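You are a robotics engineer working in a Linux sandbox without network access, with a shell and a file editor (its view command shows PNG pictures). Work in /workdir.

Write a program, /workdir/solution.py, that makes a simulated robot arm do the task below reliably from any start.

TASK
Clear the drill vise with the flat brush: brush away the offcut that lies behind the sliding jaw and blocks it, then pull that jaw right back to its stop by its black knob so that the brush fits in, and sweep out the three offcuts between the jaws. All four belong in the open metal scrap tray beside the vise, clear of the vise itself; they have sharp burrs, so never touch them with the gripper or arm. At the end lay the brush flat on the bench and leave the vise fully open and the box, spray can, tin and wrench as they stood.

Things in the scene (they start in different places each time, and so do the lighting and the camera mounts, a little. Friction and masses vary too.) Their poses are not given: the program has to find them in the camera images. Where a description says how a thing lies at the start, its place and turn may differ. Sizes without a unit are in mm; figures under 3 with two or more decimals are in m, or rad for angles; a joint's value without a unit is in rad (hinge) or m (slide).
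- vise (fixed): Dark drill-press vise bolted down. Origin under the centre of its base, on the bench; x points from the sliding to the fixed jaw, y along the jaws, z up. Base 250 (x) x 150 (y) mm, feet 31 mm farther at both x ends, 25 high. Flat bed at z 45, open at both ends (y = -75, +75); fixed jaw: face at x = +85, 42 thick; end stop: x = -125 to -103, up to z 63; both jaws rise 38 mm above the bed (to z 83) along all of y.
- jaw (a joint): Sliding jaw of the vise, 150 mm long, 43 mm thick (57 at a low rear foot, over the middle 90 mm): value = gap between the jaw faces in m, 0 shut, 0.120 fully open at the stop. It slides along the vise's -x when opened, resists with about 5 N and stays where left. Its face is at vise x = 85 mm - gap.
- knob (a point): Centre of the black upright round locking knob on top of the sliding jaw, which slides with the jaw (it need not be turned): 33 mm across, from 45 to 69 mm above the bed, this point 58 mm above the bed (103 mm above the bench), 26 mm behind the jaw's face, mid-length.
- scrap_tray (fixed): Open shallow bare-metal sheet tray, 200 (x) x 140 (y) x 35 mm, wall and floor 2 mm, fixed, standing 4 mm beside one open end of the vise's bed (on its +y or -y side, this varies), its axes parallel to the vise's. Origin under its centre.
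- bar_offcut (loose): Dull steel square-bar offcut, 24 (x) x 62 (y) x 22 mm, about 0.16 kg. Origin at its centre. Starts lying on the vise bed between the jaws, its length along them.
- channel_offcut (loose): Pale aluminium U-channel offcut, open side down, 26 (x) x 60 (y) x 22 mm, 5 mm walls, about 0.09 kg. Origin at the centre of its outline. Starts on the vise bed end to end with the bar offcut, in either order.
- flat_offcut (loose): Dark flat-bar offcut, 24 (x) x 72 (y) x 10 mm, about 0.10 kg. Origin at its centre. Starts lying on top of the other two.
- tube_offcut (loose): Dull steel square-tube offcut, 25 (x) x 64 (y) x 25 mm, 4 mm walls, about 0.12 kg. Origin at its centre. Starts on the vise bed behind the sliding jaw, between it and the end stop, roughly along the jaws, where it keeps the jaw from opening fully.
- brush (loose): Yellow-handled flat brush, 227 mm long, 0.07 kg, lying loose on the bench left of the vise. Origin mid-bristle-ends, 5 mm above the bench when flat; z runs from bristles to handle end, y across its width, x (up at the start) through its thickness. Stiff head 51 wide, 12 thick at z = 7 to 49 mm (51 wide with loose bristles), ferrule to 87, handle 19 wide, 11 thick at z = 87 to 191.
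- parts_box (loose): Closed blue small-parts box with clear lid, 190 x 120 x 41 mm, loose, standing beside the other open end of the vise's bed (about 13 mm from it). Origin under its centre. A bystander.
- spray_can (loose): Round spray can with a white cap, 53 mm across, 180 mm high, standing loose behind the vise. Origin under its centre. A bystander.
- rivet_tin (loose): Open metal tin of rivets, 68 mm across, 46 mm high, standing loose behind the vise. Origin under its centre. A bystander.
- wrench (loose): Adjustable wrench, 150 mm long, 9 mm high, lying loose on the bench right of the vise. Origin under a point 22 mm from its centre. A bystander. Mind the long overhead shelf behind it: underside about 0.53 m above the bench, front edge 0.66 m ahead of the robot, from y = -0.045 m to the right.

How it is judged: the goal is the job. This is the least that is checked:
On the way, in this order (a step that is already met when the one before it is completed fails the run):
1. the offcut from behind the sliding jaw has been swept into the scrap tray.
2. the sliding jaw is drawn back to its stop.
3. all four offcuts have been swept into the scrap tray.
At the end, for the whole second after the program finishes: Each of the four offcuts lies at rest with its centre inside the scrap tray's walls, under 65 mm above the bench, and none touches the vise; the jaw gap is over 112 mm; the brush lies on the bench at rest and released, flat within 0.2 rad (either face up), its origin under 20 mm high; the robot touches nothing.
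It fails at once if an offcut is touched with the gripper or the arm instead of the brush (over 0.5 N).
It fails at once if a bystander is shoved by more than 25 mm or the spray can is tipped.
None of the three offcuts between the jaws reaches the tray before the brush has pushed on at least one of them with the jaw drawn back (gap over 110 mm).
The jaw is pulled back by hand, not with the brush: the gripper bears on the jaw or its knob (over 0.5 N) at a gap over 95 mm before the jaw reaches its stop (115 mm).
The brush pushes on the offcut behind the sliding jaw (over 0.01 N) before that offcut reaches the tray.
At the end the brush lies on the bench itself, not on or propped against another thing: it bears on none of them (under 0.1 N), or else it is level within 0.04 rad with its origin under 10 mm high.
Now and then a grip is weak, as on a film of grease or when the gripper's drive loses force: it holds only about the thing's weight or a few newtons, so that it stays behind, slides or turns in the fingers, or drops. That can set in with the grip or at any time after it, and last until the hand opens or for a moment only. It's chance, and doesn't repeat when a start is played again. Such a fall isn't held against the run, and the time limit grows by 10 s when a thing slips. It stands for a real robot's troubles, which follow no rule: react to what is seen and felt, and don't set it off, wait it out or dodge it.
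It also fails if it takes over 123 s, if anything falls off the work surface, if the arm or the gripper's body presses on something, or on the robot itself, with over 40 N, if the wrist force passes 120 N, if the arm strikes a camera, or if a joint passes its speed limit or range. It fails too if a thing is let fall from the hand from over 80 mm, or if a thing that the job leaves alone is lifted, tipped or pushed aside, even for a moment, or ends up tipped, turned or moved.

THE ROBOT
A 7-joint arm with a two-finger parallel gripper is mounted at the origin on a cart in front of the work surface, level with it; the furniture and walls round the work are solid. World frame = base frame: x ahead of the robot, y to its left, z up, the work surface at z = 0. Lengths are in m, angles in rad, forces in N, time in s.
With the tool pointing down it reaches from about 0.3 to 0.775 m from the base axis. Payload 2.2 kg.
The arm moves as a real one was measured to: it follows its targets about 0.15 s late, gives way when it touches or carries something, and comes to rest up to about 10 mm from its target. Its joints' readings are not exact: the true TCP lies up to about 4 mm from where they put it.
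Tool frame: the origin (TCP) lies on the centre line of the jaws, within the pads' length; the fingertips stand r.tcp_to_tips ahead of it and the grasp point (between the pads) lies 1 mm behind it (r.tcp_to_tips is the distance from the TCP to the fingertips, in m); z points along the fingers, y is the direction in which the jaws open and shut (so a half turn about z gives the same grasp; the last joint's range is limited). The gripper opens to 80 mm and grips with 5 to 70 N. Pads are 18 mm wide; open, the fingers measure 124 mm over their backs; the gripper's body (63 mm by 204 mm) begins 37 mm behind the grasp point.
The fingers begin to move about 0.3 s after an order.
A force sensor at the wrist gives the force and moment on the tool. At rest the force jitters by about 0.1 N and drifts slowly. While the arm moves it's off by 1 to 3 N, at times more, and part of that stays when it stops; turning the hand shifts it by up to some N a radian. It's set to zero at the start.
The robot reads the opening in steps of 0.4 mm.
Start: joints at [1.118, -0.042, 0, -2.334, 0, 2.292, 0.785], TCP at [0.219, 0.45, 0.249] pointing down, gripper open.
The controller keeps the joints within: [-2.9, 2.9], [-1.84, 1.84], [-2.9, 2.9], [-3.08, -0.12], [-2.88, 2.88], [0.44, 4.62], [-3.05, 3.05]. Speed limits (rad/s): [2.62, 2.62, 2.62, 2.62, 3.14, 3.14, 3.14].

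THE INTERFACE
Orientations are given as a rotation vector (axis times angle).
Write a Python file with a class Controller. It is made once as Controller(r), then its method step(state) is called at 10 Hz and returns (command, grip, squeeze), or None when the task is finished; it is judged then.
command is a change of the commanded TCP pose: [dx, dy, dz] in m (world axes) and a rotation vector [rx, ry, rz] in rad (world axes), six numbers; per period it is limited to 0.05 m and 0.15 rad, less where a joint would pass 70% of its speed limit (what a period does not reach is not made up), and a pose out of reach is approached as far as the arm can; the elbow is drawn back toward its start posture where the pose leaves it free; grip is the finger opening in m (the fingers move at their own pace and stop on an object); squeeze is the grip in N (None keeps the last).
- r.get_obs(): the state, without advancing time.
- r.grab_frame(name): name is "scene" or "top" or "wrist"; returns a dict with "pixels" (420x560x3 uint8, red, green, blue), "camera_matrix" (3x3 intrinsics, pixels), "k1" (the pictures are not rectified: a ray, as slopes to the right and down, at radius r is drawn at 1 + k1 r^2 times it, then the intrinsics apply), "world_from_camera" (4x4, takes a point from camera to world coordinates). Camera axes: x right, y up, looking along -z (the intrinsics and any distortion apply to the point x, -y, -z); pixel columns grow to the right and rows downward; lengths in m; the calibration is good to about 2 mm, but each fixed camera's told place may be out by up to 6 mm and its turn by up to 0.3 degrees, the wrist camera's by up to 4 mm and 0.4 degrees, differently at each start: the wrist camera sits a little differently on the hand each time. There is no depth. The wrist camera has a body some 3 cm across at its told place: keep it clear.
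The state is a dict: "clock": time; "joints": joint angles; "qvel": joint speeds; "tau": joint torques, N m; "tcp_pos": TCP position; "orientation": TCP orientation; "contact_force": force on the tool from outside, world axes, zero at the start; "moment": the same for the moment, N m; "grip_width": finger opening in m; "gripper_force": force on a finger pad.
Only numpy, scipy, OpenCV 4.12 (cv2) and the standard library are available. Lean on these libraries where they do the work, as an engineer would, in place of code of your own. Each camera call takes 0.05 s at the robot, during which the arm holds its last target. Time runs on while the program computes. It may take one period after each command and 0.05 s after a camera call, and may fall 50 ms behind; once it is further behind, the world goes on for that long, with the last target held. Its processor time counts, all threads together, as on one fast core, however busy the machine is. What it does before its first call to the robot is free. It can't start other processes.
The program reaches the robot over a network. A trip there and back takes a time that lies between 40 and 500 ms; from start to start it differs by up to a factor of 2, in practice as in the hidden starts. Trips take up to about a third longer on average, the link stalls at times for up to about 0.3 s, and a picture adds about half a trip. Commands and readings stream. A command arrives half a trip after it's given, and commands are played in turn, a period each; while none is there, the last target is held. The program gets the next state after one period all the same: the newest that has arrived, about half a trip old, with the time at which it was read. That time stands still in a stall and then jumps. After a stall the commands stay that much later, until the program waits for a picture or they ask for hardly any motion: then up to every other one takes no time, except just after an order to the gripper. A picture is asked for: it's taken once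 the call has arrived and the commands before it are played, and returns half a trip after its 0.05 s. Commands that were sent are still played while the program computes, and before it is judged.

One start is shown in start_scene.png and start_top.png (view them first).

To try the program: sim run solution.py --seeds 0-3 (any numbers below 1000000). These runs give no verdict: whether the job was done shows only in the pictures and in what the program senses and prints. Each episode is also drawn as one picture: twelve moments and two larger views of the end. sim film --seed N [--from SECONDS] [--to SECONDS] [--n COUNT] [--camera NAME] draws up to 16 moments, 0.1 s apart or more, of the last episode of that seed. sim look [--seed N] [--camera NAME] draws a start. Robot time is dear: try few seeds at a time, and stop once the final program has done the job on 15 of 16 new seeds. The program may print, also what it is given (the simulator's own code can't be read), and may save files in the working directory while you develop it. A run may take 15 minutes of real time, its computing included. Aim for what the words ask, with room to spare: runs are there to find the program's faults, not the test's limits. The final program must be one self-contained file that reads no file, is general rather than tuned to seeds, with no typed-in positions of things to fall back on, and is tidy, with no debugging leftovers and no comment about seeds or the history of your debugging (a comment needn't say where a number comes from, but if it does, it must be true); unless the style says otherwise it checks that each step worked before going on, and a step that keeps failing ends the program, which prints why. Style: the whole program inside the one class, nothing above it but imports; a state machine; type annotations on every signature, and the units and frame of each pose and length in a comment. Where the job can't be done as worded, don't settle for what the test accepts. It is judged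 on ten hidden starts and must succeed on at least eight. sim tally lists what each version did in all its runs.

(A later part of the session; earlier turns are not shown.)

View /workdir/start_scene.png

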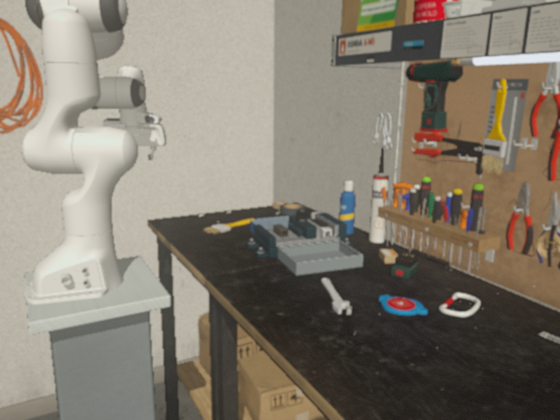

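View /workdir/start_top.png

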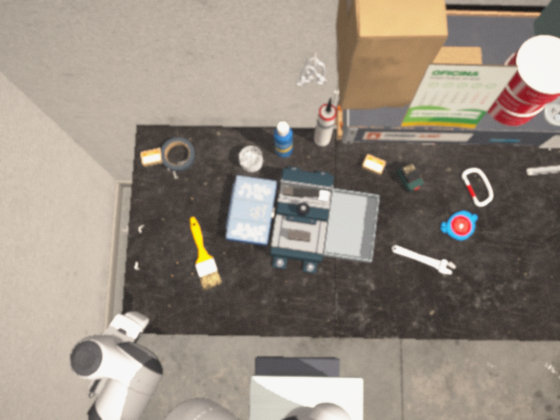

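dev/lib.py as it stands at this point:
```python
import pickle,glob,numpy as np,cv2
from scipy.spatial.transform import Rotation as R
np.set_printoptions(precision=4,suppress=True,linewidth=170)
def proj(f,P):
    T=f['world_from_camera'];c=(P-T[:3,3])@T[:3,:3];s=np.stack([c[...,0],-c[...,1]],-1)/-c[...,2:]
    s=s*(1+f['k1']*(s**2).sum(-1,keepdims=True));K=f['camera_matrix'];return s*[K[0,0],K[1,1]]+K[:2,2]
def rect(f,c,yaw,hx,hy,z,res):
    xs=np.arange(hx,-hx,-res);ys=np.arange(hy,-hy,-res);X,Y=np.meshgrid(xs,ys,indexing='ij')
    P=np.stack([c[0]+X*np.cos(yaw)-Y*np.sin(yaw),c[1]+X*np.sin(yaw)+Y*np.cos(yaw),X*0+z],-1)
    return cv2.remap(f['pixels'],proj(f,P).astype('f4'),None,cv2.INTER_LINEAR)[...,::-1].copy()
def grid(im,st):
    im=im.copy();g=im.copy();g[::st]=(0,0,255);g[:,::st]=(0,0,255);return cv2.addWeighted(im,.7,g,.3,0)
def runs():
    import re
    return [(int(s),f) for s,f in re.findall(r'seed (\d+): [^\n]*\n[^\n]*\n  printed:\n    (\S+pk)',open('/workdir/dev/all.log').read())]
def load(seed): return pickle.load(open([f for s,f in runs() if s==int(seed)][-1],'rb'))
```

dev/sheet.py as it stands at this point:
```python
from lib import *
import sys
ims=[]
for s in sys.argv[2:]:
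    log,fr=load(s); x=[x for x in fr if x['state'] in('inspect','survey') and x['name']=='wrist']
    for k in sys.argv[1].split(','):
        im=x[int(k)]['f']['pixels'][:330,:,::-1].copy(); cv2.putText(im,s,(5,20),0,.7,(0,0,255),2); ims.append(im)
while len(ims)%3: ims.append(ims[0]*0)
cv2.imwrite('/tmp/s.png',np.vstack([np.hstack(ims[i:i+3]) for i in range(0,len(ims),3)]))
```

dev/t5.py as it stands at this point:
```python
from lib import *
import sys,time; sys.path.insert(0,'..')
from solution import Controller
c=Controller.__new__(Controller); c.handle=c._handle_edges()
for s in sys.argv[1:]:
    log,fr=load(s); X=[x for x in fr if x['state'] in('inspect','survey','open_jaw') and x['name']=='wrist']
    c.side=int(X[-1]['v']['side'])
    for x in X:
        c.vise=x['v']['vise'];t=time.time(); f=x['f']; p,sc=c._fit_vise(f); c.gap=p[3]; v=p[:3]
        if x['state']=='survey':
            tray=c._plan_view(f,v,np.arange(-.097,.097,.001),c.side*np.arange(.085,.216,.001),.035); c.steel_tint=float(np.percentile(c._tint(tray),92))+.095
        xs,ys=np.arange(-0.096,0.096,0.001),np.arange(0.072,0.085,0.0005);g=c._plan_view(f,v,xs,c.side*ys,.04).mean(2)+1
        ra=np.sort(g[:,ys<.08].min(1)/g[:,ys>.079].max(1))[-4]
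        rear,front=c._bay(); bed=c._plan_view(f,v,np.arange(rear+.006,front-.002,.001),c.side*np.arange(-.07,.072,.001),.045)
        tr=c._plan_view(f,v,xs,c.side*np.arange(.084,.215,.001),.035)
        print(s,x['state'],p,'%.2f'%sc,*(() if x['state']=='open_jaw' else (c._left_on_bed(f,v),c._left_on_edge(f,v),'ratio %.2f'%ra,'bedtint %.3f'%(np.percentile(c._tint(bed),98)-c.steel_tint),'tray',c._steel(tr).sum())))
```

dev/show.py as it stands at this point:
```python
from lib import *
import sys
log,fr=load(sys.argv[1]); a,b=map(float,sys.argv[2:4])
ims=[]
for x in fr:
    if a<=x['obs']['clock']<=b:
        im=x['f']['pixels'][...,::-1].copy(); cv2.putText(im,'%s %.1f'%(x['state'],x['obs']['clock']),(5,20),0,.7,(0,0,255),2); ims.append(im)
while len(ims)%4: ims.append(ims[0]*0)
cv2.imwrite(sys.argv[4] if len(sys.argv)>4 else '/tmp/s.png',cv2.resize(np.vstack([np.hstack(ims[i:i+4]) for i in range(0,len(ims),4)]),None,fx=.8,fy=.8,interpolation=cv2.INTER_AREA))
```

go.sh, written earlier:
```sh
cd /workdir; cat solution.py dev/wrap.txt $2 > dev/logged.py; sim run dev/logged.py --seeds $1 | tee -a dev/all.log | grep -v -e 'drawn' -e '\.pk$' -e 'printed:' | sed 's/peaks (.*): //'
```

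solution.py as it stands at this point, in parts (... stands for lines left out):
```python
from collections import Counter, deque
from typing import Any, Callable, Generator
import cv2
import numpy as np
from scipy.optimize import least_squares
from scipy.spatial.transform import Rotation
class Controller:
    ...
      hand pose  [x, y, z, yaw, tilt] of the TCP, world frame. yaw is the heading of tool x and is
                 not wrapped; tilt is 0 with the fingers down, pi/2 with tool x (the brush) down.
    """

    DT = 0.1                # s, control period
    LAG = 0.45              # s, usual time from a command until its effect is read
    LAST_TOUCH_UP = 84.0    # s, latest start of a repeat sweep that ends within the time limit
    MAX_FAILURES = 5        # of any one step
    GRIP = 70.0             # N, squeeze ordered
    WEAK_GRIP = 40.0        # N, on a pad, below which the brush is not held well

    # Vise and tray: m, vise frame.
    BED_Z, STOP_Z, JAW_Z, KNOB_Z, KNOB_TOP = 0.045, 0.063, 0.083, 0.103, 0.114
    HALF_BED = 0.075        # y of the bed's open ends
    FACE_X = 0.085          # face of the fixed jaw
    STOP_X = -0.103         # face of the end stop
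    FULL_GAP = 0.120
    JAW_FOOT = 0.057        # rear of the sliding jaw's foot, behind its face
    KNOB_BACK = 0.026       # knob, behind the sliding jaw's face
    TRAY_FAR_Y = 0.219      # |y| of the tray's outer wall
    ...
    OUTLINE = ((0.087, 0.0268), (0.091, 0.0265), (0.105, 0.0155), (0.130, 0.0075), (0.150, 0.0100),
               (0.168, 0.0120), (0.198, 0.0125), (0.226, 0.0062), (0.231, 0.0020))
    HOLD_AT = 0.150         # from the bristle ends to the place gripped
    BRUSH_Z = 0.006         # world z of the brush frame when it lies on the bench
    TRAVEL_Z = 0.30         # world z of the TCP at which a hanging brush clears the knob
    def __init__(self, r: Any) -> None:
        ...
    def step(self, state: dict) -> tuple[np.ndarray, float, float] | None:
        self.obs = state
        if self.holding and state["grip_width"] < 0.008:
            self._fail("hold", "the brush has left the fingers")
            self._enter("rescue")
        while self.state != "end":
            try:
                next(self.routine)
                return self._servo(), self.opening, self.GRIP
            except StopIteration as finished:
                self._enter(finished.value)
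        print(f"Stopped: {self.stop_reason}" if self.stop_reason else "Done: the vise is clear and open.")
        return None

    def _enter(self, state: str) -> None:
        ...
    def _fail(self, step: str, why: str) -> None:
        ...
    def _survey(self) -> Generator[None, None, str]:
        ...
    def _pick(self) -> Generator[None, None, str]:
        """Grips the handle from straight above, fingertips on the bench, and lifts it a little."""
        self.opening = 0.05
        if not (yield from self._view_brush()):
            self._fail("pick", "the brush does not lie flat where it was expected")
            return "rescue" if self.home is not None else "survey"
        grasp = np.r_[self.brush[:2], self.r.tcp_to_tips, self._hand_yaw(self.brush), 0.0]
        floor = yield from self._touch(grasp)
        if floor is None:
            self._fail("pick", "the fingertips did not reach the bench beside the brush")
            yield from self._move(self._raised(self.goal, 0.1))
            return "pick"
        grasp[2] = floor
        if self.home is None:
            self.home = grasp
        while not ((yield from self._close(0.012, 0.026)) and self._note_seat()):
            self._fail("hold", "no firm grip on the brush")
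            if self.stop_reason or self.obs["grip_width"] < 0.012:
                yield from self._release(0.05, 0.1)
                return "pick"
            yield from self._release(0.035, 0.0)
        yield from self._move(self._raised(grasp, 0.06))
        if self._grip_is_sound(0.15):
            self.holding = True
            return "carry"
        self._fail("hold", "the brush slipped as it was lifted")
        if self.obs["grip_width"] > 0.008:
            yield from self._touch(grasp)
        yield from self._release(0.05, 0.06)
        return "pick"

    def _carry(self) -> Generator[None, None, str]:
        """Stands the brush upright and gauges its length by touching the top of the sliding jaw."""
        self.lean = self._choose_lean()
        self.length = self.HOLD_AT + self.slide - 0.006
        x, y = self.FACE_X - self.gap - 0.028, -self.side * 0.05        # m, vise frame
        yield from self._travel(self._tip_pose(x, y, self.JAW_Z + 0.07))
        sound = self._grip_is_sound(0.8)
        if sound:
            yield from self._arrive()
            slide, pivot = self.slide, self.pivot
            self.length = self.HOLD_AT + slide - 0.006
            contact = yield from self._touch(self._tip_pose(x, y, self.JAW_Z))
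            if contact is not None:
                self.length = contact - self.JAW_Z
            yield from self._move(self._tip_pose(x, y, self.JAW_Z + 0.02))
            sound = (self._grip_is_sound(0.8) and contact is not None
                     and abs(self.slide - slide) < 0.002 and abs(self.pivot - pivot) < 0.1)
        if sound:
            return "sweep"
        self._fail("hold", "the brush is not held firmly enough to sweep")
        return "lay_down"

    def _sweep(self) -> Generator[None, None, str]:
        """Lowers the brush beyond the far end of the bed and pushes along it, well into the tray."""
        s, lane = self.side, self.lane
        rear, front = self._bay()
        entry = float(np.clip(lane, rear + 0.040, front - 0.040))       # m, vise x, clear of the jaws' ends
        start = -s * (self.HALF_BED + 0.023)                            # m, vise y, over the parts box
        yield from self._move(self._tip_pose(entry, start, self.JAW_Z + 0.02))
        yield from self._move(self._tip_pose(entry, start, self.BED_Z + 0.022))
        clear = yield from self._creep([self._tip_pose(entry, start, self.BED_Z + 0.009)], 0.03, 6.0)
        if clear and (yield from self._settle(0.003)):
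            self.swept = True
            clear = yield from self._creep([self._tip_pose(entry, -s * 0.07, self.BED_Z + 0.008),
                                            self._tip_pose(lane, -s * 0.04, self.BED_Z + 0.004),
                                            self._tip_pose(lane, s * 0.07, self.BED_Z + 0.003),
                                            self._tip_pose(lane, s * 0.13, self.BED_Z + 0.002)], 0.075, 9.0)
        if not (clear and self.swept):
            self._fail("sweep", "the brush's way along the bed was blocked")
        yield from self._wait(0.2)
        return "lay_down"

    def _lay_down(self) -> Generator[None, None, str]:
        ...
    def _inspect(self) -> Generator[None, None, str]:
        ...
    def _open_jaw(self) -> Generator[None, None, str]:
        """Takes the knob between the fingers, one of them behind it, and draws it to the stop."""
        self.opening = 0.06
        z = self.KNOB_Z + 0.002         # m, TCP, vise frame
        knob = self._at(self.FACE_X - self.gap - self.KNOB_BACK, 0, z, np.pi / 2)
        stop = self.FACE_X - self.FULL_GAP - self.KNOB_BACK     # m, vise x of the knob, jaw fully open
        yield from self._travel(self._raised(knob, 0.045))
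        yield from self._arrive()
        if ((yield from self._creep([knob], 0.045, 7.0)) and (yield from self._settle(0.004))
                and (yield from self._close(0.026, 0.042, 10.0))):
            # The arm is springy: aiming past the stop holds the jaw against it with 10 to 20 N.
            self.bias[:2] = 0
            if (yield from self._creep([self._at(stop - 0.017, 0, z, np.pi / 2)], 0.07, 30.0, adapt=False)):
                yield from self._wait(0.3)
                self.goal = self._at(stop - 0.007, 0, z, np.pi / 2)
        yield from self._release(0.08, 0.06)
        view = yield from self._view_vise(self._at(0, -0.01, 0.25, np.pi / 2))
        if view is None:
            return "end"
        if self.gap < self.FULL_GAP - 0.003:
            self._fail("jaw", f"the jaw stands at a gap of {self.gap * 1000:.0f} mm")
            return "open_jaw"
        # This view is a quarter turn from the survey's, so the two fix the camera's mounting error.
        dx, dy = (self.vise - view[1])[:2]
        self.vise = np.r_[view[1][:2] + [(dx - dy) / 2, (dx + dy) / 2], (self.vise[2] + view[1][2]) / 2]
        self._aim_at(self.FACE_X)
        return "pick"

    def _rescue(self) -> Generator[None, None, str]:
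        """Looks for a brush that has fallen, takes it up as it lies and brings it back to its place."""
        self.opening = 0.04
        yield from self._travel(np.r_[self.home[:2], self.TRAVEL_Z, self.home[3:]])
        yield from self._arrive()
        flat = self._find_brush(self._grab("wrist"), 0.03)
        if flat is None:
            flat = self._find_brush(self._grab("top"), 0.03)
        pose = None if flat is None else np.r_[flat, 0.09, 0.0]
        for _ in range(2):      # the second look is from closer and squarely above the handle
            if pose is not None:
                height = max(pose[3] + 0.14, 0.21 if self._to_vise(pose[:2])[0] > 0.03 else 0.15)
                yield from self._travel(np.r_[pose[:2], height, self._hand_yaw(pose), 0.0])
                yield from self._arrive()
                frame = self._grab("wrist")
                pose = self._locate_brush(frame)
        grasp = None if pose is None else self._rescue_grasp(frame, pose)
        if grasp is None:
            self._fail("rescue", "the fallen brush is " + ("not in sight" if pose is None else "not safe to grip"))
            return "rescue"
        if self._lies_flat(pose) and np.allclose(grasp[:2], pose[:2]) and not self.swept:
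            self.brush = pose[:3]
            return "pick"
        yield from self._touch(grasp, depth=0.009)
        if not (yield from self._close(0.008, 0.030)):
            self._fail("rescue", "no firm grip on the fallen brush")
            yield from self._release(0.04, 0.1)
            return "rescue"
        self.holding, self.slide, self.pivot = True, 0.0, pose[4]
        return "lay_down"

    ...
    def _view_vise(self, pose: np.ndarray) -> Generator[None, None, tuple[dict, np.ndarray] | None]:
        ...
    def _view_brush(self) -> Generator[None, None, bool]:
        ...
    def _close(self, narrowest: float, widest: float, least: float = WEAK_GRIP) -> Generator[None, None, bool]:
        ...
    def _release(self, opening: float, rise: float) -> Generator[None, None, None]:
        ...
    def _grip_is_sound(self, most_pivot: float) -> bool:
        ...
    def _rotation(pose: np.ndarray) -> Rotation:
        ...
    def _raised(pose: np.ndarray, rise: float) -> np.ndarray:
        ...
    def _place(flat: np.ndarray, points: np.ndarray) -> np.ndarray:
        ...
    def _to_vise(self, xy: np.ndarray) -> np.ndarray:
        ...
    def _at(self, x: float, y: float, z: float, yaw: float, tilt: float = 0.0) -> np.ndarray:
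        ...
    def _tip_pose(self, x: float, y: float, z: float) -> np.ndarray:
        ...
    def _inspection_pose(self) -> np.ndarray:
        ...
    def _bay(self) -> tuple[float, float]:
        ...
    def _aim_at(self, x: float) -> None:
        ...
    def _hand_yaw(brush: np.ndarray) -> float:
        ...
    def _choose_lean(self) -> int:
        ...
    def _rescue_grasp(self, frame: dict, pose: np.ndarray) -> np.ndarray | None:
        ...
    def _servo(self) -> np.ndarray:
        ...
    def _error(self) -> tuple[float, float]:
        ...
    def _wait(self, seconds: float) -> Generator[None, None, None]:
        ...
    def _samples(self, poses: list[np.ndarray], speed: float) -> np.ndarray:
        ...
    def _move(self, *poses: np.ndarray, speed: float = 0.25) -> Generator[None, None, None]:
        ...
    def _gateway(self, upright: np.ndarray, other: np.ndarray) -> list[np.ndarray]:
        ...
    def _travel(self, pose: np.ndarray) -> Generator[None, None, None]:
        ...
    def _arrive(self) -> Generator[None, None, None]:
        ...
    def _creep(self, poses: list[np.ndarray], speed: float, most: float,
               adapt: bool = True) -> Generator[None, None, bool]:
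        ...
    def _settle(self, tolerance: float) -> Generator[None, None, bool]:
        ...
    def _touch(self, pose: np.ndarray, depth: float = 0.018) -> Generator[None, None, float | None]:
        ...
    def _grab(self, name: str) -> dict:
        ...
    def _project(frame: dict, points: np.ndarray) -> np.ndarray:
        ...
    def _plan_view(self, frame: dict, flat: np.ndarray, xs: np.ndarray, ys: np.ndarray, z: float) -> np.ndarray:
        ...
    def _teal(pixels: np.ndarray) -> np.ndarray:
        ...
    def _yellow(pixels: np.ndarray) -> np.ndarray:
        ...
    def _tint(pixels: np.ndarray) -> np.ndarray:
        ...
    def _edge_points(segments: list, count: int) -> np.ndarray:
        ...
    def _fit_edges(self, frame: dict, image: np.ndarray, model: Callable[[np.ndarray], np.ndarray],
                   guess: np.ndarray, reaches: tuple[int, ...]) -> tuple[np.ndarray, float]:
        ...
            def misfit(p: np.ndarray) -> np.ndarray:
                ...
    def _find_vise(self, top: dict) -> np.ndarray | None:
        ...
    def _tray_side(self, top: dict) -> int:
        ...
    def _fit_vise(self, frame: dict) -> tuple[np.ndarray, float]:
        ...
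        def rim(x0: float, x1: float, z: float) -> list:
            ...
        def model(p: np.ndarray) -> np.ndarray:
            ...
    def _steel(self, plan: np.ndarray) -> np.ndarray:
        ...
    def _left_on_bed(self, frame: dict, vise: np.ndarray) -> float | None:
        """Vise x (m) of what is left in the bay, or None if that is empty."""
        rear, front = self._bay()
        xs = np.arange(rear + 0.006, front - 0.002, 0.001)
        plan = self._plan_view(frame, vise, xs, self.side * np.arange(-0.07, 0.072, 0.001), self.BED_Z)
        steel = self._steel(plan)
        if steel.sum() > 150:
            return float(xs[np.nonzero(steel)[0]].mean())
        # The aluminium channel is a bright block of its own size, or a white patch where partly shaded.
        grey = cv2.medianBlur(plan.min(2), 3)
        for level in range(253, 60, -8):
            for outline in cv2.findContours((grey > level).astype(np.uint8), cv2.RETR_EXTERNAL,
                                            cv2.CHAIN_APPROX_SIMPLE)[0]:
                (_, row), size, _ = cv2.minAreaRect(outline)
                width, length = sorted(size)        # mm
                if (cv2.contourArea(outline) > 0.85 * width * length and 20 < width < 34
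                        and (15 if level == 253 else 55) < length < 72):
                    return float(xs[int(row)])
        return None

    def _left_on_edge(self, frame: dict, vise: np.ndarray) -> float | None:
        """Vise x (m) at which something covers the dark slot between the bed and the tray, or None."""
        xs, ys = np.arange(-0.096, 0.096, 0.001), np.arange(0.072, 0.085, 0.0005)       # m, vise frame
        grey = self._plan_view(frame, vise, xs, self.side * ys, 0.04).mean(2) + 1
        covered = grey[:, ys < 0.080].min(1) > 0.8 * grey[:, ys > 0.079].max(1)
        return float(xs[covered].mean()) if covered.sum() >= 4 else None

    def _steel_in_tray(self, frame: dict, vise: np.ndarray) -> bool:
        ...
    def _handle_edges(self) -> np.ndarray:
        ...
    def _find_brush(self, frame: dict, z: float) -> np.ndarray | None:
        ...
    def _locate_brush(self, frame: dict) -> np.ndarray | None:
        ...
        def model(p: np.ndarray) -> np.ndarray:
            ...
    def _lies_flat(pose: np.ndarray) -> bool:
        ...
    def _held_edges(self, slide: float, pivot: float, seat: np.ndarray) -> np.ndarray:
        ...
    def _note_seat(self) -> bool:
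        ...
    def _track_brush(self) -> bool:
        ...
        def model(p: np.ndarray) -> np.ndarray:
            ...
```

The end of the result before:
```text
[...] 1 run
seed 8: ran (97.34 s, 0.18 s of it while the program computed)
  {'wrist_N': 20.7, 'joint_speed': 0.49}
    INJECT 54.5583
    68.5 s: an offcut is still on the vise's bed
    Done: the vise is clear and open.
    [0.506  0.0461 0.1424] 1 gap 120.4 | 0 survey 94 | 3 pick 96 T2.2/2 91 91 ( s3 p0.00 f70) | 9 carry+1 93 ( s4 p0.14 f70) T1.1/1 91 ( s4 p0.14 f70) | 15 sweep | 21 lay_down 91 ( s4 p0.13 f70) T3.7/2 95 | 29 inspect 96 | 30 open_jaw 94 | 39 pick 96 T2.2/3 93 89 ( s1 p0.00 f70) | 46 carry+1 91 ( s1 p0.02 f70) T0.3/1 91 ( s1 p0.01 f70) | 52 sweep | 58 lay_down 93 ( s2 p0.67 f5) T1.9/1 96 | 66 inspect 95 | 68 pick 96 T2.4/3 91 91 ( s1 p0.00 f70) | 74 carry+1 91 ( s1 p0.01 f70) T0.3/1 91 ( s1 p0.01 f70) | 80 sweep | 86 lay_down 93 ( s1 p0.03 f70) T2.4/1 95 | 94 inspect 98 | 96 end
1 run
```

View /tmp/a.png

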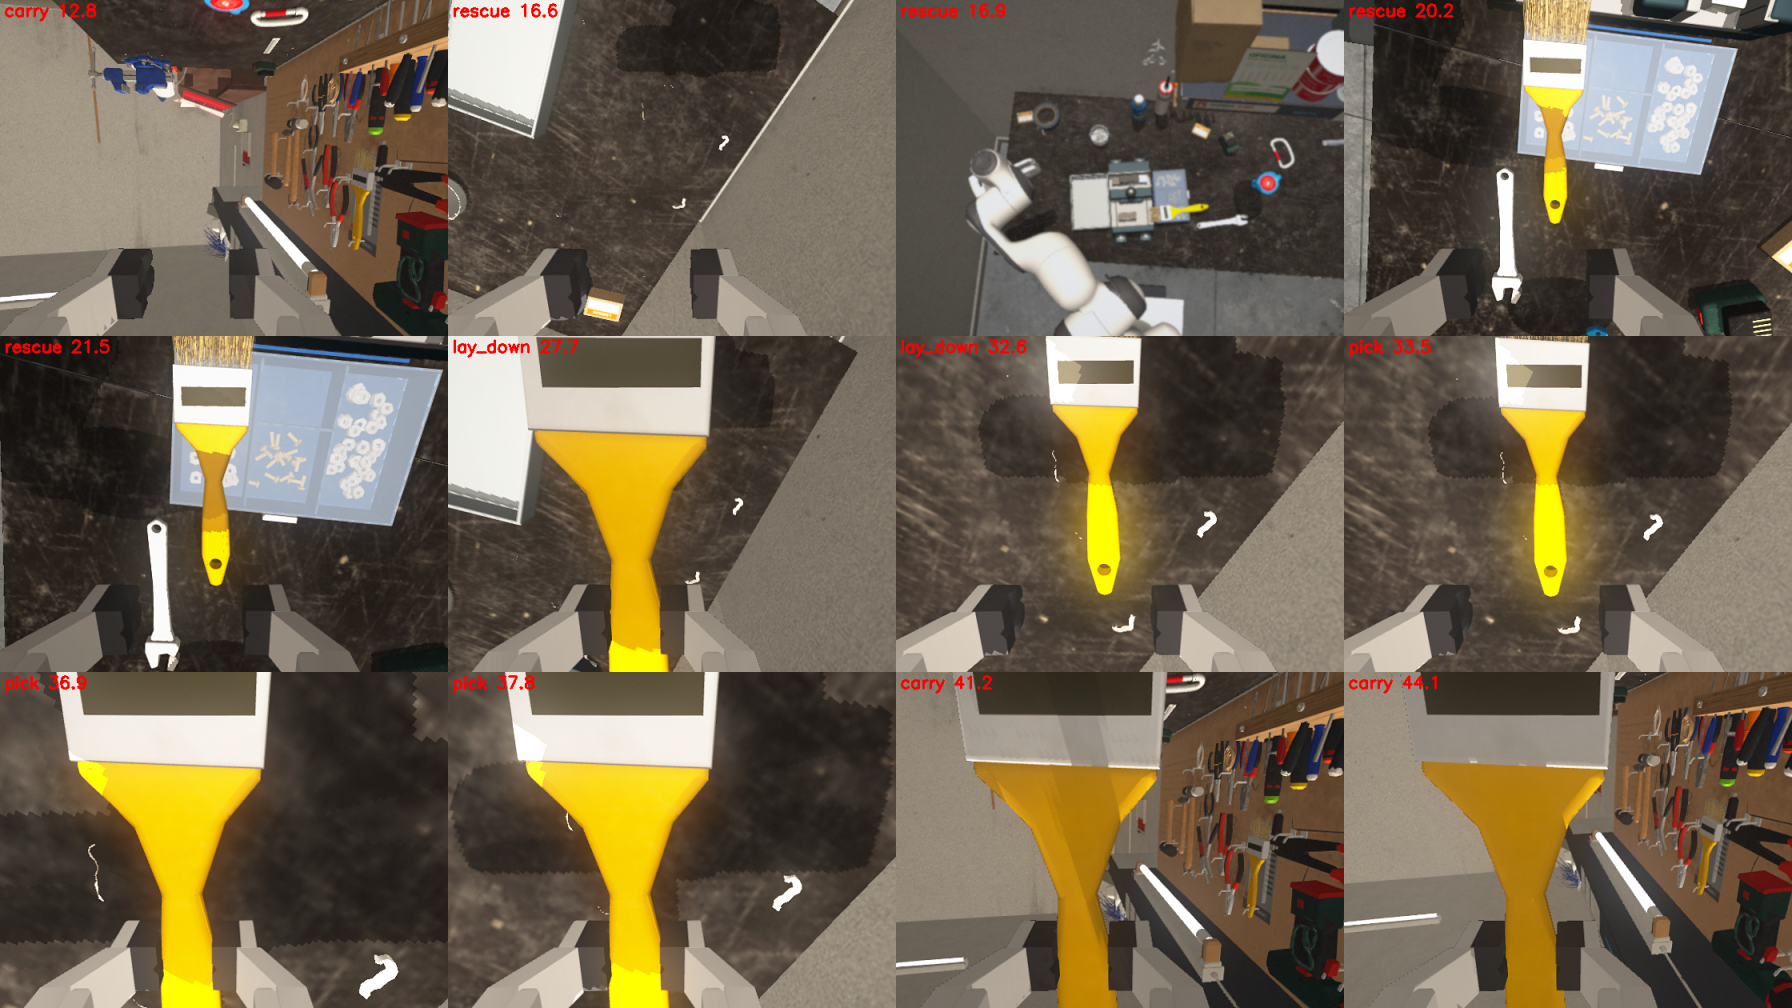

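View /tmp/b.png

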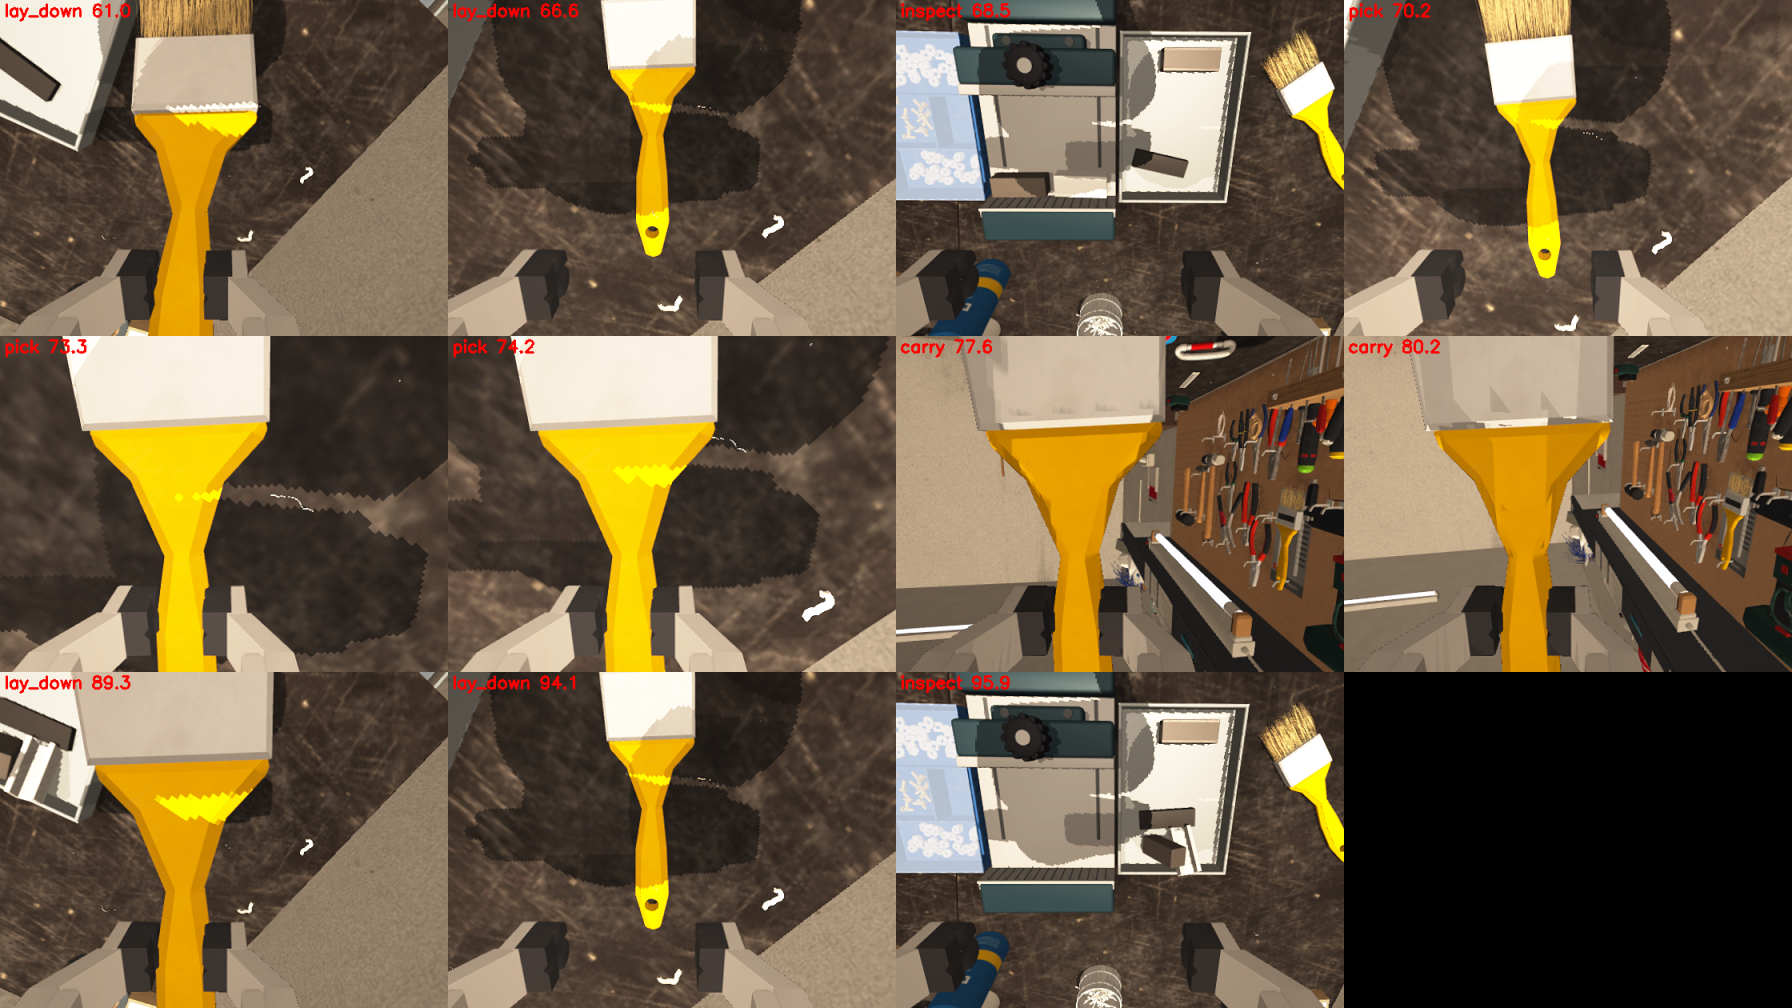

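```bash
cd /workdir/dev; python3 - <<'E'
from lib import *
import sys; sys.path.insert(0,'..')
from solution import Controller
log,fr=load(9)
print([(round(l['clock'],1),round(l['opening']*1e3),round(l['grip_width']*1e3,1),round(l['gripper_force'])) for l in log if 73<l['clock']<80])
c=Controller.__new__(Controller)
log,fr=load(8); x=[x for x in fr if x['state']=='inspect'][1]
c.side=int(x['v']['side']);c.vise=x['v']['vise'];p,_=c._fit_vise(x['f']);c.gap=p[3];c.steel_tint=9
print(c._left_on_bed(x['f'],p[:3]))
im=c._plan_view(x['f'],p[:3],np.arange(.1,-.05,-.0003),np.arange(-.08,.1,.0003),.045)
cv2.imwrite('/tmp/a.png',im[...,::-1]); print(im[100,100::40],im[250,100::40])
E
```

View /tmp/a.png

```text
[(73.1, 0, 49.9, 4), (73.2, 0, 49.9, 3), (73.3, 0, 49.9, 4), (73.4, 0, 49.9, 5), (73.5, 0, 49.9, 6), (73.6, 0, 49.9, 0), (73.7, 0, 48.4, 0), (73.8, 0, 43.1, 0), (73.9, 0, 31.8, 0), (74.0, 0, 21.2, 0), (74.1, 35, 18.1, 70), (74.6, 35, 18.9, 3), (74.7, 35, 18.9, 3), (74.8, 35, 18.9, 3), (74.9, 35, 18.9, 3), (75.0, 35, 18.9, 3), (75.1, 35, 23.8, 0), (75.2, 35, 33.3, 0), (75.3, 35, 34.8, 0), (75.4, 35, 35.2, 0), (75.5, 0, 35.2, 0), (75.6, 0, 35.2, 0), (75.7, 0, 35.2, 0), (75.8, 0, 35.2, 0), (75.9, 0, 35.2, 0), (76.0, 0, 35.2, 0), (76.1, 0, 34.8, 0), (76.2, 0, 30.2, 0), (76.3, 35, 18.5, 70), (76.8, 35, 18.9, 2), (76.9, 35, 18.9, 2), (77.0, 35, 18.9, 2), (77.1, 35, 18.9, 2), (77.2, 35, 18.9, 2), (77.3, 35, 23.8, 0), (77.4, 35, 31.8, 0), (77.5, 35, 34.8, 0), (77.6, 35, 34.8, 0), (77.7, 0, 35.2, 0), (77.8, 0, 35.2, 0), (77.9, 0, 35.2, 0), (78.0, 0, 35.2, 0), (78.1, 0, 35.2, 0), (78.2, 0, 35.2, 0), (78.3, 0, 34.4, 0), (78.4, 0, 21.9, 0), (78.5, 0, 18.1, 70), (79.0, 0, 18.1, 70), (79.1, 0, 18.1, 70), (79.2, 0, 18.1, 70), (79.3, 0, 18.1, 70), (79.4, 0, 18.1, 70), (79.9, 0, 18.1, 70)]
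None
[[163 134 106]
 [ 90  73  58]
 [ 91  75  59]
 [ 91  74  59]
 [113 101  87]
 [235 217 191]
 [234 217 191]
 [233 216 188]
 [234 217 191]
 [233 216 189]
 [236 219 195]
 [239 231 209]
 [248 243 229]] [[166 147 128]
 [167 150 132]
 [168 151 131]
 [169 153 132]
 [168 153 132]
 [167 152 131]
 [122 109  95]
 [123 111  96]
 [122 110  95]
 [ 98  88  77]
 [123 112  96]
 [104  97  85]
 [112 105  93]]
```

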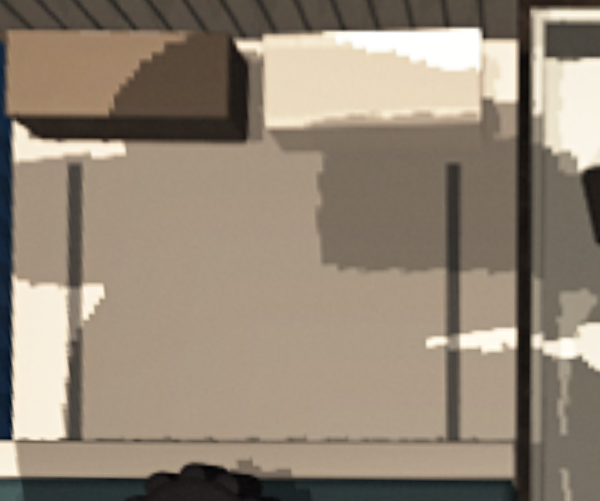

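```bash
cd /workdir; python3 - <<'E'
s=open('solution.py').read()
def rep(a,b):
    global s
    assert s.count(a)==1,a
    s=s.replace(a,b)
rep("        grey = cv2.medianBlur(plan.min(2), 3)\n","        grey = cv2.morphologyEx(cv2.medianBlur(plan.min(2), 3), cv2.MORPH_OPEN, np.ones((13, 13), np.uint8),\n                                borderValue=0)\n")
rep("< length < 72","< length < 80")
rep('''            self.swept = True
''','''            self.swept = True
            del self.failures["hold"], self.failures["rescue"]
''')
rep('''        self._fail("hold", "the brush is not held firmly enough to sweep")
        return "lay_down"''','''        self._fail("hold", "the brush is not held firmly enough to sweep")
        return "lay_down" if self.obs["grip_width"] > self.EMPTY else "rescue"''')
s=s.replace('"grip_width"] < 0.008','"grip_width"] < self.EMPTY').replace('"grip_width"] > 0.008','"grip_width"] > self.EMPTY').replace('self.obs["grip_width"] < 0.012:','self.obs["grip_width"] < self.EMPTY:').replace("self._close(0.008,","self._close(self.EMPTY,")
rep("    WEAK_GRIP = 40.0 ","    EMPTY = 0.008           # m, opening below which the fingers hold nothing\n    WEAK_GRIP = 40.0 ")
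rep("MAX_FAILURES = 5        # of any one step","MAX_FAILURES = 6        # of any one step")
rep('''        self._aim_at(self.FACE_X)
        return "pick"''','''        self._aim_at(self.FACE_X)
        self.failures.clear()
        return "pick"''')
open('solution.py','w').write(s)
E
cd dev; cat > t9.py <<'E'
from lib import *
import sys; sys.path.insert(0,'..')
from solution import Controller
c=Controller.__new__(Controller)
for s,fn in runs()[1:]:
    log,fr=pickle.load(open(fn,'rb'));o=[]
    for x in fr:
        if x['state']=='inspect':
            c.side=int(x['v']['side']);c.vise=x['v']['vise'];p,_=c._fit_vise(x['f']);c.gap=p[3];c.steel_tint=9
            o.append(c._left_on_bed(x['f'],p[:3]))
    print(s,o,end='; ')
E
python3 t9.py
```

```text
1 [None, None]; 2 [None, None]; 3 [None, None]; 4 [None, None]; 2 [-0.06799999999999996, None]; 107 [None, None]; 122 [None, None]; 130 [None, None]; 5 [None, None]; 6 [None]; 7 [None]; 9 [None, None]; 8 [None, 0.07148709227728703, None];
```

```bash
cd /workdir; python3 - <<'E'
s=open('solution.py').read()
a=s.index("        # The aluminium channel is a bright block");b=s.index("    def _left_on_edge(")
s=s[:a]+'''        # The aluminium channel is a bright block of its own size that, unlike a glare, has sharp edges.
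        grey = cv2.morphologyEx(cv2.medianBlur(plan.min(2), 3), cv2.MORPH_OPEN, np.ones((13, 13), np.uint8),
                                borderValue=0)
        blocks = []
        for level in range(254, 60, -4):
            for outline in cv2.findContours((grey > level).astype(np.uint8), cv2.RETR_EXTERNAL,
                                            cv2.CHAIN_APPROX_SIMPLE)[0]:
                (_, row), size, _ = cv2.minAreaRect(outline)
                width, length = sorted(size)        # mm
                if 20 < width < 32 and 55 < length < 80 and cv2.contourArea(outline) > 0.85 * width * length:
                    blocks.append(xs[int(row)])
        return float(np.median(blocks)) if len(blocks) >= 3 else None

'''+s[b:]
open('solution.py','w').write(s)
E
cd dev; python3 t9.py; cd ..; bash dev/go.sh 200-207
```

```text
1 [None, None]; 2 [None, None]; 3 [None, None]; 4 [None, None]; 2 [None, None]; 107 [None, None]; 122 [None, None]; 130 [None, None]; 5 [None, None]; 6 [None]; 7 [None]; 9 [None, None]; 8 [None, 0.07148709227728703, None]; seed 200: ran (78.88 s, 0.25 s of it while the program computed)
  {'wrist_N': 19.26, 'joint_speed': 0.48}
    Done: the vise is clear and open.
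    [ 0.565   0.1629 -0.1534] -1 gap 120.2 | 0 survey 94 | 3 pick 95 T2.5/2 91 91 ( s2 p0.07 f70) | 9 carry-1 93 ( s2 p0.09 f70) T-0.2/1 93 ( s2 p0.08 f70) | 17 sweep | 23 lay_down 91 ( s2 p0.08 f70) T3.6/1 96 | 33 inspect 94 | 35 open_jaw 95 | 44 pick 96 T2.4/2 91 91 ( s2 p0.00 f70) | 51 carry-1 93 ( s1 p0.13 f70) T-0.4/1 93 ( s1 p0.13 f70) | 59 sweep | 65 lay_down 91 ( s1 p0.14 f70) T2.5/1 96 | 75 inspect 96 | 77 end
seed 201: ran (67.91 s, 0.12 s of it while the program computed)
  {'wrist_N': 21.2, 'joint_speed': 0.48}
    Done: the vise is clear and open.
    [0.509  0.0904 0.042 ] -1 gap 120.4 | 0 survey 96 | 3 pick 95 T2.5/1 91 91 ( s1 p0.01 f69) | 10 carry+1 89 ( s1 p0.01 f69) T0.9/1 91 ( s1 p0.01 f69) | 15 sweep | 21 lay_down 89 ( s1 p-0.01 f70) T2.8/2 96 | 28 inspect 97 | 31 open_jaw 92 | 39 pick 96 T2.5/2 91 91 ( s1 p0.01 f69) | 45 carry+1 89 ( s2 p0.01 f69) T0.1/0 86 ( s2 p0.01 f69) | 51 sweep | 56 lay_down 89 ( s2 p-0.03 f70) T2.2/0 95 | 64 inspect 97 | 66 end
seed 202: ran (69.08 s, 0.08 s of it while the program computed)
  {'wrist_N': 19.61, 'joint_speed': 0.49}
    Done: the vise is clear and open.
    [0.5351 0.0826 0.0964] -1 gap 120.5 | 0 survey 97 | 3 pick 96 T2.5/2 91 89 ( s1 p0.00 f70) | 10 carry+1 91 ( s1 p0.01 f70) T3.4/1 91 ( s1 p0.01 f70) | 15 sweep | 21 lay_down 91 ( s1 p0.01 f70) T1.8/1 96 | 29 inspect 96 | 31 open_jaw 93 | 40 pick 97 T2.7/2 93 91 ( s1 p0.00 f70) | 46 carry+1 89 ( s1 p0.01 f70) T2.7/0 91 ( s1 p0.01 f70) | 52 sweep | 57 lay_down 91 ( s2 p-0.04 f70) T4.0/2 97 | 65 inspect 97 | 67 end
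seed 203: ran (75.97 s, 0.22 s of it while the program computed)
  {'wrist_N': 18.71, 'joint_speed': 0.48}
    Done: the vise is clear and open.
    [ 0.5868  0.1469 -0.1351] -1 gap 120.2 | 0 survey 85 | 3 pick 94 T1.9/1 93 93 ( s-3 p0.00 f69) | 10 carry-1 91 ( s-2 p0.01 f69) T0.8/0 93 ( s-2 p0.01 f69) | 17 sweep | 23 lay_down 93 ( s-2 p0.00 f70) T1.4/2 97 | 32 inspect 80 | 34 open_jaw 68 | 43 pick 96 T1.9/1 89 93 ( s-2 p-0.00 f69) | 50 carry-1 91 ( s-2 p0.02 f69) T0.7/1 93 ( s-1 p0.01 f69) | 57 sweep | 63 lay_down 91 ( s-2 p0.07 f70) T5.4/1 96 | 71 inspect 75 | 74 end
seed 204: ran (77.36 s, 0.11 s of it while the program computed)
  {'wrist_N': 19.15, 'joint_speed': 0.49}
    Done: the vise is clear and open.
    [ 0.5286  0.1013 -0.1324] -1 gap 120.8 | 0 survey 90 | 3 pick 94 T2.3/2 91 91 ( s2 p-0.00 f70) | 10 carry+1 89 ( s2 p0.01 f70) T1.1/0 91 ( s2 p0.01 f70) | 16 sweep | 22 lay_down 91 ( s2 p0.00 f70) T2.6/2 95 | 30 inspect 92 | 32 open_jaw 95 | 41 pick 97 T2.2/1 91 93 ( s2 p0.00 f70) | 49 carry-1 91 ( s1 p0.01 f70) T-0.3/1 91 ( s1 p0.02 f70) | 57 sweep | 63 lay_down 91 ( s2 p0.02 f70) T0.8/1 97 | 73 inspect 84 | 75 end
seed 205: ran (77.87 s, 0.15 s of it while the program computed)
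  {'wrist_N': 19.85, 'joint_speed': 0.51}
    Done: the vise is clear and open.
    [ 0.5839  0.0782 -0.1779] -1 gap 120.9 | 0 survey 96 | 3 pick 96 T2.9/2 91 91 ( s0 p0.01 f70) | 10 carry-1 91 ( s0 p0.01 f70) T-3.8/0 91 ( s1 p0.01 f70) | 18 sweep | 24 lay_down 89 ( s0 p0.00 f70) T2.3/1 97 | 33 inspect 92 | 35 open_jaw 87 | 44 pick 96 T2.7/1 91 91 ( s1 p0.00 f70) | 50 carry-1 91 ( s1 p0.01 f70) T-4.1/2 89 ( s1 p0.01 f70) | 58 sweep | 64 lay_down 91 ( s1 p0.03 f70) T0.2/1 95 | 74 inspect 96 | 76 end
seed 206: ran (75.1 s, 0.07 s of it while the program computed)
  {'wrist_N': 19.99, 'joint_speed': 0.55}
    Done: the vise is clear and open.
    [ 0.5829  0.1061 -0.0804] 1 gap 120.4 | 0 survey 94 | 3 pick 97 T2.3/1 91 95 ( s2 p0.01 f62) | 12 carry-1 95 ( s2 p0.01 f62) T-0.3/1 93 ( s2 p0.00 f62) | 17 sweep | 23 lay_down 89 ( s2 p-0.03 f70) T1.6/1 96 | 30 inspect 94 | 34 open_jaw 95 | 43 pick 96 T2.1/1 91 89 ( s1 p0.00 f70) | 51 carry-1 91 ( s1 p0.02 f70) T-1.6/0 91 ( s1 p0.01 f70) | 56 sweep | 62 lay_down 93 ( s1 p-0.06 f70) T4.0/1 96 | 69 inspect 96 | 73 end
seed 207: ran (70.47 s, 0.14 s of it while the program computed)
  {'wrist_N': 21.19, 'joint_speed': 0.48}
    Done: the vise is clear and open.
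    [0.4928 0.0835 0.0358] -1 gap 120.2 | 0 survey 94 | 3 pick 95 T2.4/2 91 91 ( s1 p0.00 f70) | 10 carry+1 91 ( s1 p0.01 f70) T-3.1/1 91 ( s1 p0.01 f70) | 15 sweep | 21 lay_down 91 ( s0 p0.01 f70) T2.3/1 94 | 29 inspect 95 | 31 open_jaw 96 | 40 pick 96 T2.4/1 91 91 ( s2 p-0.00 f70) | 47 carry+1 89 ( s2 p0.01 f70) T-3.8/0 91 ( s2 p0.01 f70) | 53 sweep | 59 lay_down 91 ( s2 p-0.01 f70) T1.8/1 95 | 66 inspect 96 | 69 end
8 run
```

```bash
cd /workdir/dev; python3 sheet.py -1 200 201 202 203 204 205 206 207; python3 t5.py 200 201 202 203 204 205 206 207| grep -v open_jaw | cut -c1-10,45-; python3 show.py 203 34 44 /tmp/a.png; ls -t ../pics | head -2
```

View /tmp/s.png

View /tmp/a.png

```text
200 survey 0.95 -0.0556349367088607 None ratio 0.23 bedtint 0.121 tray 0
200 inspec] 0.94 None None ratio 0.23 bedtint -0.037 tray 910
200 inspec] 0.96 None None ratio 0.31 bedtint -0.033 tray 3047
201 survey7 -0.06308790123456785 None ratio 0.41 bedtint 0.127 tray 0
201 inspec97 None None ratio 0.39 bedtint -0.038 tray 438
201 inspec97 None None ratio 0.35 bedtint -0.036 tray 3024
202 survey7 -0.07330634682658667 None ratio 0.20 bedtint 0.108 tray 0
202 inspec96 None None ratio 0.20 bedtint -0.027 tray 1524
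202 inspec97 None None ratio 0.20 bedtint -0.025 tray 4430
203 survey 0.86 -0.0710901177675371 None ratio 0.37 bedtint 0.108 tray 0
203 inspec] 0.81 None None ratio 0.36 bedtint -0.053 tray 1565
203 inspec] 0.75 None None ratio 0.35 bedtint -0.034 tray 3568
204 survey 0.90 -0.051307615230460867 None ratio 0.32 bedtint 0.111 tray 0
204 inspec] 0.93 None None ratio 0.31 bedtint -0.050 tray 915
204 inspec] 0.85 None None ratio 0.31 bedtint -0.043 tray 2512
205 survey 0.97 -0.06476230661040784 None ratio 0.24 bedtint 0.140 tray 0
205 inspec] 0.93 None None ratio 0.26 bedtint -0.035 tray 887
205 inspec] 0.96 None None ratio 0.28 bedtint -0.025 tray 2875
206 survey 0.94 -0.05929485887096769 None ratio 0.45 bedtint 0.075 tray 0
206 inspec] 0.95 None None ratio 0.47 bedtint -0.092 tray 1487
206 inspec] 0.97 None None ratio 0.42 bedtint -0.036 tray 4045
207 survey5 -0.05841077441077436 None ratio 0.24 bedtint 0.134 tray 0
207 inspec95 None None ratio 0.21 bedtint -0.030 tray 1527
207 inspec96 None None ratio 0.18 bedtint -0.019 tray 4646
film_56_207.png
film_56_206.png
```

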